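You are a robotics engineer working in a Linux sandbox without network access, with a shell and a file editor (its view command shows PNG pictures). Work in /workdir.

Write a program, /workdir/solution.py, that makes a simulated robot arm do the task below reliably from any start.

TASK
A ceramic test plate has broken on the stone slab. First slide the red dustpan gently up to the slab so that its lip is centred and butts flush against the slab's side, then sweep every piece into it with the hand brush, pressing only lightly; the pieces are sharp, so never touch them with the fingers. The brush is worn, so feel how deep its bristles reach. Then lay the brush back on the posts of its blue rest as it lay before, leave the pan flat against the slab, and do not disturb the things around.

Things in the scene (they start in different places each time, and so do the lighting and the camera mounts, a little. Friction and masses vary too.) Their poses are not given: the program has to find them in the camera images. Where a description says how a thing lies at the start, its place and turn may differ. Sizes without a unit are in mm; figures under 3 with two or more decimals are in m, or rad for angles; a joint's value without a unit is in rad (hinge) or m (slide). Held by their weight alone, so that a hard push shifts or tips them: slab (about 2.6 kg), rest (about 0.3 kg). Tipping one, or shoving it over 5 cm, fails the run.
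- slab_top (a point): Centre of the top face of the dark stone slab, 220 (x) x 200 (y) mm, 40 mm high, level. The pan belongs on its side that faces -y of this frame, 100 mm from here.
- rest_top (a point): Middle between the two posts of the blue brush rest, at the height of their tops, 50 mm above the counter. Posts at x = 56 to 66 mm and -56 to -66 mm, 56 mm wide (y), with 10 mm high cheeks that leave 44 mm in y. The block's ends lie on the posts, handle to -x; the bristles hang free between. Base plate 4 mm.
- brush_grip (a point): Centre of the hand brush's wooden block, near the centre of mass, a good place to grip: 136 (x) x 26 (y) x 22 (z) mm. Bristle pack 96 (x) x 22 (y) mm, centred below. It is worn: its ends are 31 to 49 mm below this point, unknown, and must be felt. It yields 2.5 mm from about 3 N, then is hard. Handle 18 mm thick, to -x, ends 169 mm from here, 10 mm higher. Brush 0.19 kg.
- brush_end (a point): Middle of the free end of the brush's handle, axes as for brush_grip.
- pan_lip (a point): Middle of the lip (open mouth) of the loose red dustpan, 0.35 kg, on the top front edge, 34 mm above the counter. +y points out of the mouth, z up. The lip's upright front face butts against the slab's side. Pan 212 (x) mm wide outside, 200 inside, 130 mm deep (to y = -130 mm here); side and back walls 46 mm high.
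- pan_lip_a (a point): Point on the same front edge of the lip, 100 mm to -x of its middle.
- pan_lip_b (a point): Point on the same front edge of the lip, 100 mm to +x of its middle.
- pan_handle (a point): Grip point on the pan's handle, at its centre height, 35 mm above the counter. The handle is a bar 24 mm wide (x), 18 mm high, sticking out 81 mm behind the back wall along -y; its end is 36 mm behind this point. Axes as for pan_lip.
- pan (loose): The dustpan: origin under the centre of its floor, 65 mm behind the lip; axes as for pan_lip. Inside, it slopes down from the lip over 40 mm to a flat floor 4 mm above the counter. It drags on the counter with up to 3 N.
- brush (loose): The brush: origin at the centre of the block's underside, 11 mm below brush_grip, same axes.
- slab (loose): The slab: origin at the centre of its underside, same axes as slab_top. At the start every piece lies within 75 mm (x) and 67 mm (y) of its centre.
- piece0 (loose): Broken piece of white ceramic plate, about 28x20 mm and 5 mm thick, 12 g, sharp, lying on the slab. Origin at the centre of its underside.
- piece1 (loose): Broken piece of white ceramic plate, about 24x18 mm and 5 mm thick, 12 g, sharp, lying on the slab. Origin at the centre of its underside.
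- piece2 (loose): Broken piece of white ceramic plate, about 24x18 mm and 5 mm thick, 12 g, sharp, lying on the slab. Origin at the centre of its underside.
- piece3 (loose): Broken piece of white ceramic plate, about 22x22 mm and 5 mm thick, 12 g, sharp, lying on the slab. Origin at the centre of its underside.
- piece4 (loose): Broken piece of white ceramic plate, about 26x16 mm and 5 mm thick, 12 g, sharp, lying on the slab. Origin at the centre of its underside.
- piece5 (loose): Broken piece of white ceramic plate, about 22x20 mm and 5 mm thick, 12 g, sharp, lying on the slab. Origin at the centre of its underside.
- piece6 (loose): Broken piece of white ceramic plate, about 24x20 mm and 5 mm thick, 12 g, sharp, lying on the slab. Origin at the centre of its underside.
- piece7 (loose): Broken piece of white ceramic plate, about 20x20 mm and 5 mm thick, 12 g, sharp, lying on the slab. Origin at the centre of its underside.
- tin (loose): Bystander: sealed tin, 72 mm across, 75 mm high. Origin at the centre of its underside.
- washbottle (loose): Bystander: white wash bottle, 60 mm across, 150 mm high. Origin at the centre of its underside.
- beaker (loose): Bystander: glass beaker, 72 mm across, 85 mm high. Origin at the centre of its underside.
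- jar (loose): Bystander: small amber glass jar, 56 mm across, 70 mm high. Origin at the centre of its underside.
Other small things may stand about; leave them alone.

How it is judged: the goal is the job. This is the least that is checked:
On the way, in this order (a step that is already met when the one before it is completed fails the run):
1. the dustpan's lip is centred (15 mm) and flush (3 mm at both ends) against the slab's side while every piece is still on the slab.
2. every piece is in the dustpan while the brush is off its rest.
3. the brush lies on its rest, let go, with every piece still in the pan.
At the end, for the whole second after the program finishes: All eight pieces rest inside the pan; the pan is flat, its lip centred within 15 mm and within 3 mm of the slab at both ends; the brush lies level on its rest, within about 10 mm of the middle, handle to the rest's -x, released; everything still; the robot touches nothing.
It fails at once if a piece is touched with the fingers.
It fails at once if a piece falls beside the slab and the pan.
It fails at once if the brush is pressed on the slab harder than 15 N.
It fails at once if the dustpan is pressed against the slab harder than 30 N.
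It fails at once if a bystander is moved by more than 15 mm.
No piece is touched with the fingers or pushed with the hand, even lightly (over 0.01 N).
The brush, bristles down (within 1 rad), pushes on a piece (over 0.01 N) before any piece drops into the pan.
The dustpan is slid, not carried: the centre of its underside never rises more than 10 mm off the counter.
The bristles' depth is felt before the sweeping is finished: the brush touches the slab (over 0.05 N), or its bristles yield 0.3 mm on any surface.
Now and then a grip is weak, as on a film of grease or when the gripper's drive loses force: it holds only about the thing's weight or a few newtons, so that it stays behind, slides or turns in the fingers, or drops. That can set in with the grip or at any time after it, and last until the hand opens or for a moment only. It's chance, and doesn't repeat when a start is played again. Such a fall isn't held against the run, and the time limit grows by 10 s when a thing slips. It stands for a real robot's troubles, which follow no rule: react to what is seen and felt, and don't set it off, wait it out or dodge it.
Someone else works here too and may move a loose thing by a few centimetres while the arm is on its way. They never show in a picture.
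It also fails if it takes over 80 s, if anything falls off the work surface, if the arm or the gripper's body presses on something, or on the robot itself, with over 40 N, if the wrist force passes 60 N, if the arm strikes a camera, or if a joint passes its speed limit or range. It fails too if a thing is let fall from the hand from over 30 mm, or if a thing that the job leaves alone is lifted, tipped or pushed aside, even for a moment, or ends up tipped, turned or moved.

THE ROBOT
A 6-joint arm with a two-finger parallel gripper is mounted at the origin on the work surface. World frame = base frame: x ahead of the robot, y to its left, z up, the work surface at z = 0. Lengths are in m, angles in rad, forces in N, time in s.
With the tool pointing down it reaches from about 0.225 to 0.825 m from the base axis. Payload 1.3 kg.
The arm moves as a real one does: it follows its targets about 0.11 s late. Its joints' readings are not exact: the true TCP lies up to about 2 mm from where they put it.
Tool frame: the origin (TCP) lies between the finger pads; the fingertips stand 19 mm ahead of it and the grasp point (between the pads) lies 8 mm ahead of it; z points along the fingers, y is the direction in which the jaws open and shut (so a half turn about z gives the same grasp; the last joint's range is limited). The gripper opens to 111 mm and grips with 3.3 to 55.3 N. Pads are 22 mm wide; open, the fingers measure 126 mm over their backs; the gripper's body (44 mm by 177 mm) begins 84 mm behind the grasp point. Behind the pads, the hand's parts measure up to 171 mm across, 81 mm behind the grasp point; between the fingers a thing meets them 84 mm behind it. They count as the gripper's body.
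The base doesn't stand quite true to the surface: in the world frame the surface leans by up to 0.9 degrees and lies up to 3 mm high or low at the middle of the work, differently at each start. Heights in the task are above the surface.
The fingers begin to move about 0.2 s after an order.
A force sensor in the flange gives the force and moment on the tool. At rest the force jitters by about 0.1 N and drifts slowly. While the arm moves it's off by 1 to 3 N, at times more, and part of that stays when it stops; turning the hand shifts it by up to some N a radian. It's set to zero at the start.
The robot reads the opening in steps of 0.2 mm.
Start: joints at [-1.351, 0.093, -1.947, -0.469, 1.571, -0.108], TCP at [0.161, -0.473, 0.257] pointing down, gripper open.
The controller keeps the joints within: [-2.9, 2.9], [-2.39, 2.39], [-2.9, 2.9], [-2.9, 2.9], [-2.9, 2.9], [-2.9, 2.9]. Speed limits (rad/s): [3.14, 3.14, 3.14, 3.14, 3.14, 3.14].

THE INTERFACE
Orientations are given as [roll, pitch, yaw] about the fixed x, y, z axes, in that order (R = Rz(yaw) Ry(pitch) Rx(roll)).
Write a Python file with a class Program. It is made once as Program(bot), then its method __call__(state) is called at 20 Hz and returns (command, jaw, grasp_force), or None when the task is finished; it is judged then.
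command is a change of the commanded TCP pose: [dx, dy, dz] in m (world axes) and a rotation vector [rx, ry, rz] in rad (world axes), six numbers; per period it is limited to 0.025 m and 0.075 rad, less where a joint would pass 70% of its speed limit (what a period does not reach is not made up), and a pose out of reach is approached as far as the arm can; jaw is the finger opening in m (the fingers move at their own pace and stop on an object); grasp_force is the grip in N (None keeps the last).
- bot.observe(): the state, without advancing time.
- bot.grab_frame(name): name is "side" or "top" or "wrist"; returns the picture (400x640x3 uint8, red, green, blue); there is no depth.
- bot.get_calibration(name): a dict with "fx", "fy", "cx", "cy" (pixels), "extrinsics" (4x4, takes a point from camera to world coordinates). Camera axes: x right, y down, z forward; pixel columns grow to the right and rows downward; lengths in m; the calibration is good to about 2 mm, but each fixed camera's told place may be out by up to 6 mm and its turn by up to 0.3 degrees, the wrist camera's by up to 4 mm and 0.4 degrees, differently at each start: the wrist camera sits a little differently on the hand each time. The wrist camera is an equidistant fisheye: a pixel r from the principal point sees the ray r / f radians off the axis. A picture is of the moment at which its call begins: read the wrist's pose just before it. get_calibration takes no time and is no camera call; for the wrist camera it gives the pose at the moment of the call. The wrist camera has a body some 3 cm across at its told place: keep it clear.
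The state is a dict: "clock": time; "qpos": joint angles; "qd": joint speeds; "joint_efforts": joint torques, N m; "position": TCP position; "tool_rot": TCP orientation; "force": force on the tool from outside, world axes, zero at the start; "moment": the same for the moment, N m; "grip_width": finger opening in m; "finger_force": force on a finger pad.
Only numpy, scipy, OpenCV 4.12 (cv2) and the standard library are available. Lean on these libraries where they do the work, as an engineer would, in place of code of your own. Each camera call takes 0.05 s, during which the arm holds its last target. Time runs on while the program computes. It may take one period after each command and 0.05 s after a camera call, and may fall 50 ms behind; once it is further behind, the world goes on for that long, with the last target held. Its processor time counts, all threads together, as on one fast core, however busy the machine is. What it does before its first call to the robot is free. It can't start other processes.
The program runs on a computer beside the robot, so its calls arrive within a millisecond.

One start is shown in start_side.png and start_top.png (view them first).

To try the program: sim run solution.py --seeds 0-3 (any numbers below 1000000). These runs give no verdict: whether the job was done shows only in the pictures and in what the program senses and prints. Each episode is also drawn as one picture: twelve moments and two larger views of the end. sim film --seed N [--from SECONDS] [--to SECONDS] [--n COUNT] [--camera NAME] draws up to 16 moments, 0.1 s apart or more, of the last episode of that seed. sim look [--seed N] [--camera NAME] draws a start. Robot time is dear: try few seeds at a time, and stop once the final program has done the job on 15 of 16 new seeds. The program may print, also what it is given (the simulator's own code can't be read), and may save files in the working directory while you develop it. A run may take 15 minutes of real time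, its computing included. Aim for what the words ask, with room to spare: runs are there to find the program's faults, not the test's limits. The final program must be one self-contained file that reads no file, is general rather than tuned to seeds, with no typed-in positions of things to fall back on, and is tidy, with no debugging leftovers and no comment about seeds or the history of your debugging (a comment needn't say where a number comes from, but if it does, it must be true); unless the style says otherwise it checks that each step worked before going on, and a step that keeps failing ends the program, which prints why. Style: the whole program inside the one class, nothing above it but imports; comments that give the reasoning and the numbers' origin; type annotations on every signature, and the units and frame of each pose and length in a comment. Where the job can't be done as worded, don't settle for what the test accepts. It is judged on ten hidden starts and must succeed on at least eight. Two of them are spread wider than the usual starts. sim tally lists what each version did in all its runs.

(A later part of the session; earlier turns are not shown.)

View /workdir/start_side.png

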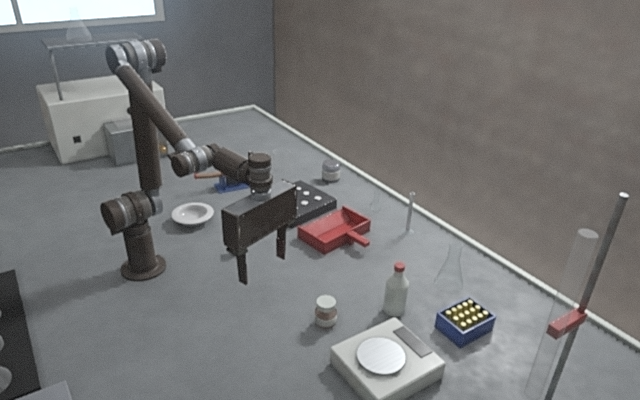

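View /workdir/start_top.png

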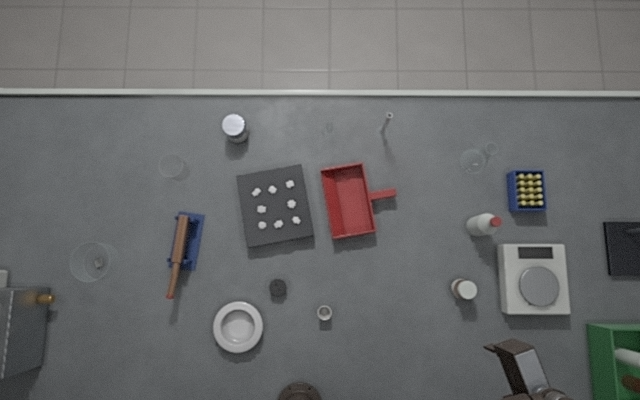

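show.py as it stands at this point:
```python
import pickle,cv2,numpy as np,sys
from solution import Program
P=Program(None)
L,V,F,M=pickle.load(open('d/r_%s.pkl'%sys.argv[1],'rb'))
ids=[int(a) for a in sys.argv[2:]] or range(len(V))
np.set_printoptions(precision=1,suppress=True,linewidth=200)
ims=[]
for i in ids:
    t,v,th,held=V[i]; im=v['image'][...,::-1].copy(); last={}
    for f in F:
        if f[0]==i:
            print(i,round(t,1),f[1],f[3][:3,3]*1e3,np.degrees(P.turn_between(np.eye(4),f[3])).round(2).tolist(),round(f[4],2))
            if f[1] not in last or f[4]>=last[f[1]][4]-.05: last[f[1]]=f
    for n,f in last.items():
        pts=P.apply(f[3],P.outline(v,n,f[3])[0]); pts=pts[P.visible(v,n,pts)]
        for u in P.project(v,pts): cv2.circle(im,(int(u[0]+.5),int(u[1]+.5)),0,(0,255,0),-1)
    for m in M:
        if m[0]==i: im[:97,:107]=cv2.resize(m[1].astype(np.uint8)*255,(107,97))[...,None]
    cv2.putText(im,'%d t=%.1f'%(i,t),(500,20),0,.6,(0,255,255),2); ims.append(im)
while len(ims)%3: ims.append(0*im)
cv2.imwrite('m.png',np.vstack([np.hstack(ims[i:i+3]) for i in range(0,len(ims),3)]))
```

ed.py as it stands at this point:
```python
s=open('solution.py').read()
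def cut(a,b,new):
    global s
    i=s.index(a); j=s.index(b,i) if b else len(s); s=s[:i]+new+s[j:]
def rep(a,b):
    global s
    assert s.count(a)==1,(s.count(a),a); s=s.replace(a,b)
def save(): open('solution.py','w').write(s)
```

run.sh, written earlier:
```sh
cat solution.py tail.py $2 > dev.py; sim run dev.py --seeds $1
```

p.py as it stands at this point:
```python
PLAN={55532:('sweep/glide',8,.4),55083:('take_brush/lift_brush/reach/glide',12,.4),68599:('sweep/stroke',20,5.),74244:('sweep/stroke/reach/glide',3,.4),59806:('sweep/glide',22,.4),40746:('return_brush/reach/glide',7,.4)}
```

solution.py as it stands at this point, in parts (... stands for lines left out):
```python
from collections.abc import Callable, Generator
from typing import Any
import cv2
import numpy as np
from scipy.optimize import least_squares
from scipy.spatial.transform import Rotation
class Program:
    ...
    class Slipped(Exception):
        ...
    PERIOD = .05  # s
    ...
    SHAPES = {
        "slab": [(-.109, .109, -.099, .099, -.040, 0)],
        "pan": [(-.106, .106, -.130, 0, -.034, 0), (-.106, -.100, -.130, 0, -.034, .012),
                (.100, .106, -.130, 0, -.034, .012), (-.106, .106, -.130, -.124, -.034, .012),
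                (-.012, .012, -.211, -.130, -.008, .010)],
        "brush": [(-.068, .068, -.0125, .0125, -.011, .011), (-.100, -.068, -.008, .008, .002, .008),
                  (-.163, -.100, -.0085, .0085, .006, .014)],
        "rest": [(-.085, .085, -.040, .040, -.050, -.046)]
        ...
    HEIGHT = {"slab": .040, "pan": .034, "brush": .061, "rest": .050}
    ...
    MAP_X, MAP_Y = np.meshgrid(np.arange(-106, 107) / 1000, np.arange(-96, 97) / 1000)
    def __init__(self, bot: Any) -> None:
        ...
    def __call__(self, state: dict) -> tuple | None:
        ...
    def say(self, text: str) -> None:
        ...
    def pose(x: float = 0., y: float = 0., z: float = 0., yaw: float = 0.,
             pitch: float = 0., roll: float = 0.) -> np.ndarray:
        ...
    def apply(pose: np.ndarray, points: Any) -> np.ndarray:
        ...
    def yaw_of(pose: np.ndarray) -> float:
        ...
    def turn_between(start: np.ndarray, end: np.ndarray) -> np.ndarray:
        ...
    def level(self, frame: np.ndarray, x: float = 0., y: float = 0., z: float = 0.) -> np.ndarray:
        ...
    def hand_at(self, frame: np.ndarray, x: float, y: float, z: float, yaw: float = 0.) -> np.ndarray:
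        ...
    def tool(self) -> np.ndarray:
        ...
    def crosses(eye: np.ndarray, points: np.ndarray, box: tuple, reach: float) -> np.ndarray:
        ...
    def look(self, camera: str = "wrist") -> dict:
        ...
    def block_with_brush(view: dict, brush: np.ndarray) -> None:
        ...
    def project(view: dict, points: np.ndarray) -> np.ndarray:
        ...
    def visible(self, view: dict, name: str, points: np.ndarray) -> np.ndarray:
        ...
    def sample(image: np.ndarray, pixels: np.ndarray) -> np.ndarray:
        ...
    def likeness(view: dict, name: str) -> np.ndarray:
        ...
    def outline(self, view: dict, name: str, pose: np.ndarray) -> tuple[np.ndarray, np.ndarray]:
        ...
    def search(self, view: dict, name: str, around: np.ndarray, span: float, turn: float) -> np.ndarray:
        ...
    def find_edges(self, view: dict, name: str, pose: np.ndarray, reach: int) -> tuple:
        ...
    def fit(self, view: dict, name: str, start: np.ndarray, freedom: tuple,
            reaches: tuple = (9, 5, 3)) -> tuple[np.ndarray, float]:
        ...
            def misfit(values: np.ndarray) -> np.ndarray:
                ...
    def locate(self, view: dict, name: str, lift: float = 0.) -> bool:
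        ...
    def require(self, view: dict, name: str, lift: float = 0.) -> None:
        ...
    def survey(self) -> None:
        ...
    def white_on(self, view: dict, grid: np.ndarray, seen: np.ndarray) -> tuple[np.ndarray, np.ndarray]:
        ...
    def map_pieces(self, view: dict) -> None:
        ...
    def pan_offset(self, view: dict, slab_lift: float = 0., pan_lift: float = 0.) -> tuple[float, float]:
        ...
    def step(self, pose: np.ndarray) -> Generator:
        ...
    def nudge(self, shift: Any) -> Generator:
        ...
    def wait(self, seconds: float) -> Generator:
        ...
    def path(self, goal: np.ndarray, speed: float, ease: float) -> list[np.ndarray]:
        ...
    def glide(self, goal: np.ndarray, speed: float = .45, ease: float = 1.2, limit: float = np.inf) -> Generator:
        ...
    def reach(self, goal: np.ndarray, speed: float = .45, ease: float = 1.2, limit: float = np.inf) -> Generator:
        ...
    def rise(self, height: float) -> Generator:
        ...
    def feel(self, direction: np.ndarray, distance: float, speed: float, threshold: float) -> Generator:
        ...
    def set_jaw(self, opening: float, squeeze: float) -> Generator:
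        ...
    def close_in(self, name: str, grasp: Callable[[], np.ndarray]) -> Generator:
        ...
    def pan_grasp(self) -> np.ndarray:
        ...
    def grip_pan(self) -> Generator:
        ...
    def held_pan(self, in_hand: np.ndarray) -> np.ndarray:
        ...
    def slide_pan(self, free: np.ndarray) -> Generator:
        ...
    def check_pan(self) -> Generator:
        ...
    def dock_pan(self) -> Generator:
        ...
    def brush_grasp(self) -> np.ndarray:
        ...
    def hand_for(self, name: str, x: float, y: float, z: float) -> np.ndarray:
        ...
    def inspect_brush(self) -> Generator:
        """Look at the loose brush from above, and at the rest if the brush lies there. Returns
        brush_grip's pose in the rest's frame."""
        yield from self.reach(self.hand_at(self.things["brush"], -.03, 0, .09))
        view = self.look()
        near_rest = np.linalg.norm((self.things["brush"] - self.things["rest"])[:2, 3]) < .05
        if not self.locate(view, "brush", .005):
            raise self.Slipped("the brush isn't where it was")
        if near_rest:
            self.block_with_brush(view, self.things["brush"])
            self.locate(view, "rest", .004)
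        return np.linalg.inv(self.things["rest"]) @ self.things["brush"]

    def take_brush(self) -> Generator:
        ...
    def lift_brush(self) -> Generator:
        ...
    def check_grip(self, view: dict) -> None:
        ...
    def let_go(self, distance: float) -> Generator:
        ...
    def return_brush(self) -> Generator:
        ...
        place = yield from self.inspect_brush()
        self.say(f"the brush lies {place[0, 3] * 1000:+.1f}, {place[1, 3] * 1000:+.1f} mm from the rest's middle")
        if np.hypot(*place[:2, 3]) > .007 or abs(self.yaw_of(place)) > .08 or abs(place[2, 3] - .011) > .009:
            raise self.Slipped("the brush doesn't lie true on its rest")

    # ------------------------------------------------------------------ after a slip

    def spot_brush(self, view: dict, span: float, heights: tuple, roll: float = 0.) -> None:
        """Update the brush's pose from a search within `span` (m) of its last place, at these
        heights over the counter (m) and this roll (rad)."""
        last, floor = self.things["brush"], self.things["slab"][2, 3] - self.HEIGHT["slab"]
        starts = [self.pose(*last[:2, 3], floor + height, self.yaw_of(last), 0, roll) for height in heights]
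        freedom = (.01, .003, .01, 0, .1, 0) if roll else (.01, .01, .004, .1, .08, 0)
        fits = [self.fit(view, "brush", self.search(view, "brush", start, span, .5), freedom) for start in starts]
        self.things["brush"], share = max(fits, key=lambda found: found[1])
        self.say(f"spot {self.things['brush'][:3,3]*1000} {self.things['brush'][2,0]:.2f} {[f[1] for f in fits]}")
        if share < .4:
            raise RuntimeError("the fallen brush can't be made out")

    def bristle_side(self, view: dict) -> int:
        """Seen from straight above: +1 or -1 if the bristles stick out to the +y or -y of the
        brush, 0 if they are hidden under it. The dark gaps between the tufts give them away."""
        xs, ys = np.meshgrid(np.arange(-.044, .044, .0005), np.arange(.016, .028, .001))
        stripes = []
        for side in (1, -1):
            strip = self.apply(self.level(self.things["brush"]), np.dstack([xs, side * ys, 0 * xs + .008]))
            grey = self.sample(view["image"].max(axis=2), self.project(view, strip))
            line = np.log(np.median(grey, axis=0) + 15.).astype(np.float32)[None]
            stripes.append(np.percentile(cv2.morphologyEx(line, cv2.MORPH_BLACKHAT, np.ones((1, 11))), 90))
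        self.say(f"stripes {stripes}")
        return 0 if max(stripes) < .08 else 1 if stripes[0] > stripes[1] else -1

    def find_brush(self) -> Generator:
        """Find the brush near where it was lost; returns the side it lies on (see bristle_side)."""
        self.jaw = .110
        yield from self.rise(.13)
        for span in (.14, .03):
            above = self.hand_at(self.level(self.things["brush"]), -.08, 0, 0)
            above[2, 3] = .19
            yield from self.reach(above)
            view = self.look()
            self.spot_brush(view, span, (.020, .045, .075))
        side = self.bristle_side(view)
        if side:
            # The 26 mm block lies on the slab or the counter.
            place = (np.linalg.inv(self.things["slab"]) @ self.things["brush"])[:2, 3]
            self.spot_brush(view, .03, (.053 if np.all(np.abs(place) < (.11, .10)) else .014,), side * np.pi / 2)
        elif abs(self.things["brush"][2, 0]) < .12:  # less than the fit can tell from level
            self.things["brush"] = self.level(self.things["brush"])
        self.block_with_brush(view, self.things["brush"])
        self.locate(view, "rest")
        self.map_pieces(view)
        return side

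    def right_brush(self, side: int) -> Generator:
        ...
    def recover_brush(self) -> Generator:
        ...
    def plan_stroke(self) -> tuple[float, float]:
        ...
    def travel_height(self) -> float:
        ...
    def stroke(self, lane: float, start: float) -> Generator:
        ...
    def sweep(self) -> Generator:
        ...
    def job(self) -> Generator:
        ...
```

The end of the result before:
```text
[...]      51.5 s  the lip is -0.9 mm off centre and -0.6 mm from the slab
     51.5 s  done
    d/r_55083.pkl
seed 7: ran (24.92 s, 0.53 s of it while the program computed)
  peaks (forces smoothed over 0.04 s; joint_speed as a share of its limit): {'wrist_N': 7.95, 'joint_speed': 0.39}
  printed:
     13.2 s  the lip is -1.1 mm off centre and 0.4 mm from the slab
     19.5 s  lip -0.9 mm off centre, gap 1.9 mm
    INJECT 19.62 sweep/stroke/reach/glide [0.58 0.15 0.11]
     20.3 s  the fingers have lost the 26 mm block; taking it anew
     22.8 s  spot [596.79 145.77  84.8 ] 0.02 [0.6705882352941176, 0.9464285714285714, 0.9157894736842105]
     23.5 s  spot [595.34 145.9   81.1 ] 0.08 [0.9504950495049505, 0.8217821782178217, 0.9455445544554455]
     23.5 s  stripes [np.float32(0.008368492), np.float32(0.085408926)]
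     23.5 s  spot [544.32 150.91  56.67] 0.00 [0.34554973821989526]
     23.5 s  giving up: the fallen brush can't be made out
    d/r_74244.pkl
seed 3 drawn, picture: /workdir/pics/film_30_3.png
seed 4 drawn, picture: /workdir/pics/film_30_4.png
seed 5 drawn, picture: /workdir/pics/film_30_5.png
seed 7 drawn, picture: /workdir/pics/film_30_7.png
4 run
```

```bash
cd /workdir; sim film --seed 3 --from 24 --to 35 --n 12 --camera wrist; python3 show.py 74244 11 12 13 > /dev/null; cp m.png m1.png; python3 show.py 55532 11 12 13 >/dev/null; python3 -c "
import cv2,numpy as np
cv2.imwrite('m.png',np.vstack([cv2.imread('m1.png'),cv2.imread('m.png')]))"; ls -t pics | head -1
```

View /workdir/m.png

```text
picture: /workdir/pics/part_0_3.png
part_0_3.png
```

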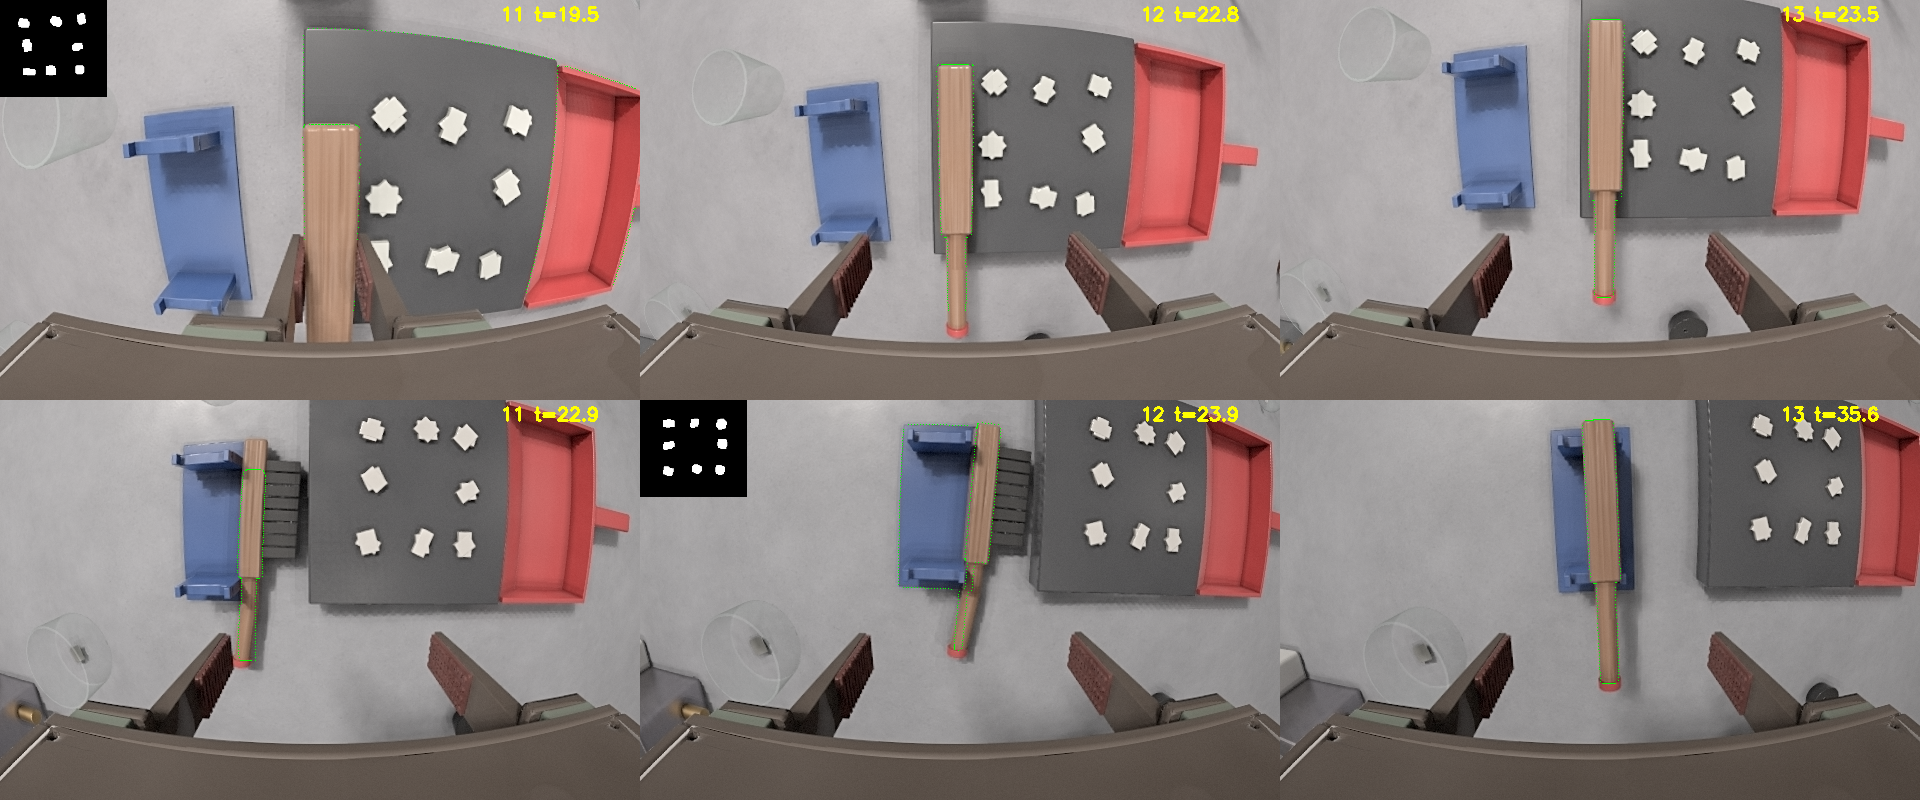

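```bash
cd /workdir; python3 - <<'E'
from ed import *
rep('''heights: tuple, roll: float = 0.) -> None:
        """Update the brush's pose from a search within `span` (m) of its last place, at these
        heights over the counter (m) and this roll (rad)."""''','''heights: tuple, roll: float = 0.) -> float:
        """Update the brush's pose from a search within `span` (m) of its last place, at these
        heights over the counter (m) and this roll (rad). Returns the share of outline that fits."""''')
rep('''            raise RuntimeError("the fallen brush can't be made out")
''','''            raise RuntimeError("the fallen brush can't be made out")
        return share
''')
rep("max(stripes) < .08","max(stripes) < .12")
rep('''self.level(self.things["brush"]), -.08, 0, 0)''','''self.level(self.things["brush"]), -.065, 0, 0)''')
cut('            self.spot_brush(view, span, (.020','        self.block_with_brush(view, self.things["brush"])\n        self.locate(view, "rest")\n        self.map','''            share = self.spot_brush(view, span, (.020, .045, .075))
        side = self.bristle_side(view) if share < .9 else 0
        slab = self.things["slab"]
        on_slab = np.all(np.abs((np.linalg.inv(slab) @ self.things["brush"])[:2, 3]) < (.11, .10))
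        ground = self.HEIGHT["slab"] * on_slab  # m over the counter
        if side:
            self.spot_brush(view, .03, (ground + .014,), side * np.pi / 2)
        else:
            if abs(self.things["brush"][2, 0]) < .13:  # less pitch than the fit can tell from none
                self.things["brush"] = self.level(self.things["brush"])
            # Even the shortest bristles hold brush_grip 31 mm up.
            lowest = slab[2, 3] - self.HEIGHT["slab"] + ground + .031
            self.things["brush"][2, 3] = max(self.things["brush"][2, 3], lowest)
''')
save()
E
cat > p.py <<'E'
PLAN={68599:('sweep/stroke',20,4.),74244:('sweep/stroke/reach/glide',3,.4),40746:('return_brush/reach/glide',9,.4),47024:('dock_pan/slide_pan',8,.6),59806:('return_brush/reach/glide',14,.4)}
E
sh run.sh 2,4,6,7,8 "inj.py p.py" | cut -c1-150 | grep -v 'slip \['
```

```text
seed 2: ran (52.67 s, 0.52 s of it while the program computed)
  peaks (forces smoothed over 0.04 s; joint_speed as a share of its limit): {'wrist_N': 9.37, 'joint_speed': 0.5}
  printed:
    INJECT 7.36 dock_pan/slide_pan [ 0.46 -0.14  0.04]
      9.0 s  the pan has slipped in the fingers; gripping it anew
     21.1 s  the lip is -4.3 mm off centre and 0.8 mm from the slab
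     27.5 s  lip -3.8 mm off centre, gap 2.8 mm
     30.4 s  the bristles reach 31.8 mm deep; sweeping at x = -28 mm
     35.8 s  lip -3.8 mm off centre, gap 3.1 mm
     38.0 s  the bristles reach 32.0 mm deep; sweeping at x = +35 mm
     43.8 s  lip -3.6 mm off centre, gap 2.7 mm
     49.7 s  the brush lies +1.6, +1.1 mm from the rest's middle
     51.3 s  the lip is -4.0 mm off centre and 0.3 mm from the slab
     51.3 s  done
    d/r_47024.pkl
seed 4: ran (58.72 s, 1.02 s of it while the program computed)
  peaks (forces smoothed over 0.04 s; joint_speed as a share of its limit): {'wrist_N': 8.23, 'joint_speed': 0.48}
  printed:
     13.8 s  the lip is -1.1 mm off centre and -0.7 mm from the slab
     22.3 s  lip -1.1 mm off centre, gap 2.6 mm
     25.8 s  the bristles reach 28.4 mm deep; sweeping at x = +29 mm
     31.6 s  lip -1.0 mm off centre, gap 2.6 mm
     33.4 s  the bristles reach 28.9 mm deep; sweeping at x = -34 mm
     38.8 s  lip -0.7 mm off centre, gap 2.8 mm
    INJECT 40.16 return_brush/reach/glide [0.57 0.11 0.11]
     40.9 s  the fingers have lost the 26 mm block; taking it anew
     43.3 s  spot [569.44 186.71  23.42] -0.04 [0.8867924528301887, 0.8553459119496856, 0.4186046511627907]
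     44.4 s  spot [566.66 189.81  35.84] 0.06 [0.9603960396039604, 0.9554455445544554, 0.9504950495049505]
     54.9 s  the brush lies +1.1, -0.2 mm from the rest's middle
     57.4 s  the lip is -0.3 mm off centre and -0.1 mm from the slab
     57.4 s  done
    d/r_59806.pkl
seed 6: ran (64.91 s, 1.51 s of it while the program computed)
  peaks (forces smoothed over 0.04 s; joint_speed as a share of its limit): {'wrist_N': 8.34, 'joint_speed': 0.45}
  printed:
     14.2 s  the lip is -0.7 mm off centre and 0.2 mm from the slab
     20.5 s  lip -0.1 mm off centre, gap 3.9 mm
     22.8 s  the bristles reach 45.9 mm deep; sweeping at x = +31 mm
    INJECT 23.73 sweep/stroke [0.59 0.21 0.1 ]
     28.0 s  the fingers have lost the 26 mm block; taking it anew
     30.4 s  spot [591.72 153.04  51.08] -0.06 [0.5492957746478874, 0.5821596244131455, 0.5821596244131455]
     31.5 s  spot [596.12 155.31  38.22] -0.22 [0.7277227722772277, 0.7029702970297029, 0.7277227722772277]
     31.5 s  stripes [np.float32(0.013072252), np.float32(0.35362387)]
     31.5 s  spot [588.48 156.03  61.56] -0.00 [0.5863874345549738]
     31.5 s  the brush lies on its side; righting it
     42.0 s  spot [473.59 353.79  65.08] -0.03 [0.9752475247524752, 0.9752475247524752, 0.9702970297029703]
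     42.5 s  spot [473.52 353.78  65.63] -0.02 [0.9752475247524752, 0.9752475247524752, 0.9752475247524752]
     48.2 s  lip +0.0 mm off centre, gap 3.9 mm
     50.0 s  the bristles reach 47.0 mm deep; sweeping at x = -35 mm
     55.5 s  lip -0.1 mm off centre, gap 3.4 mm
     62.0 s  the brush lies +1.8, +0.2 mm from the rest's middle
     63.5 s  the lip is -0.3 mm off centre and -0.2 mm from the slab
     63.5 s  done
    d/r_68599.pkl
seed 7: ran (54.9 s, 0.65 s of it while the program computed)
  peaks (forces smoothed over 0.04 s; joint_speed as a share of its limit): {'wrist_N': 5.72, 'joint_speed': 0.39}
  printed:
     13.3 s  the lip is -1.0 mm off centre and -0.1 mm from the slab
     19.7 s  lip -0.8 mm off centre, gap 1.6 mm
    INJECT 19.85 sweep/stroke/reach/glide [0.58 0.15 0.11]
     20.6 s  the fingers have lost the 26 mm block; taking it anew
     22.9 s  spot [597.99 146.    84.56] 0.18 [0.9753086419753086, 0.9545454545454546, 0.9833333333333333]
     23.8 s  spot [595.6  146.53  87.02] 0.11 [0.7663043478260869, 0.9554455445544554, 0.9554455445544554]
     28.5 s  lip -0.9 mm off centre, gap 1.7 mm
     30.6 s  the bristles reach 45.9 mm deep; sweeping at x = +26 mm
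     36.4 s  lip -0.9 mm off centre, gap 1.5 mm
     38.3 s  the bristles reach 45.2 mm deep; sweeping at x = -38 mm
     43.8 s  lip -0.8 mm off centre, gap 1.6 mm
     47.2 s  the brush has missed the middle of its rest; aiming again
     50.0 s  the brush has missed the middle of its rest; aiming again
     52.7 s  the brush has missed the middle of its rest; aiming again
     53.5 s  giving up: the brush won't go between the posts of its rest
    d/r_74244.pkl
seed 8: ran (54.16 s, 0.56 s of it while the program computed)
  peaks (forces smoothed over 0.04 s; joint_speed as a share of its limit): {'wrist_N': 8.61, 'joint_speed': 0.38}
  printed:
     13.4 s  the lip is -0.1 mm off centre and -0.4 mm from the slab
     20.4 s  lip -0.2 mm off centre, gap 2.7 mm
     22.4 s  the bristles reach 42.8 mm deep; sweeping at x = -28 mm
     27.8 s  lip -0.1 mm off centre, gap 2.9 mm
     30.0 s  the bristles reach 42.3 mm deep; sweeping at x = +31 mm
     35.7 s  lip -0.1 mm off centre, gap 2.9 mm
    INJECT 36.81 return_brush/reach/glide [0.51 0.15 0.12]
     37.5 s  the fingers have lost the 26 mm block; taking it anew
     39.9 s  spot [479.89 218.72  38.  ] -0.04 [0.7766990291262136, 0.7806122448979592, 0.7575757575757576]
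     41.0 s  spot [478.2  221.49  44.67] 0.01 [0.9554455445544554, 0.9653465346534653, 0.8465346534653465]
     50.9 s  the brush lies +1.9, +0.5 mm from the rest's middle
     52.8 s  the lip is -0.2 mm off centre and -0.2 mm from the slab
     52.8 s  done
    d/r_40746.pkl
seed 2 drawn, picture: /workdir/pics/film_35_2.png
seed 4 drawn, picture: /workdir/pics/film_35_4.png
seed 6 drawn, picture: /workdir/pics/film_35_6.png
seed 7 drawn, picture: /workdir/pics/film_35_7.png
seed 8 drawn, picture: /workdir/pics/film_35_8.png
5 run
```

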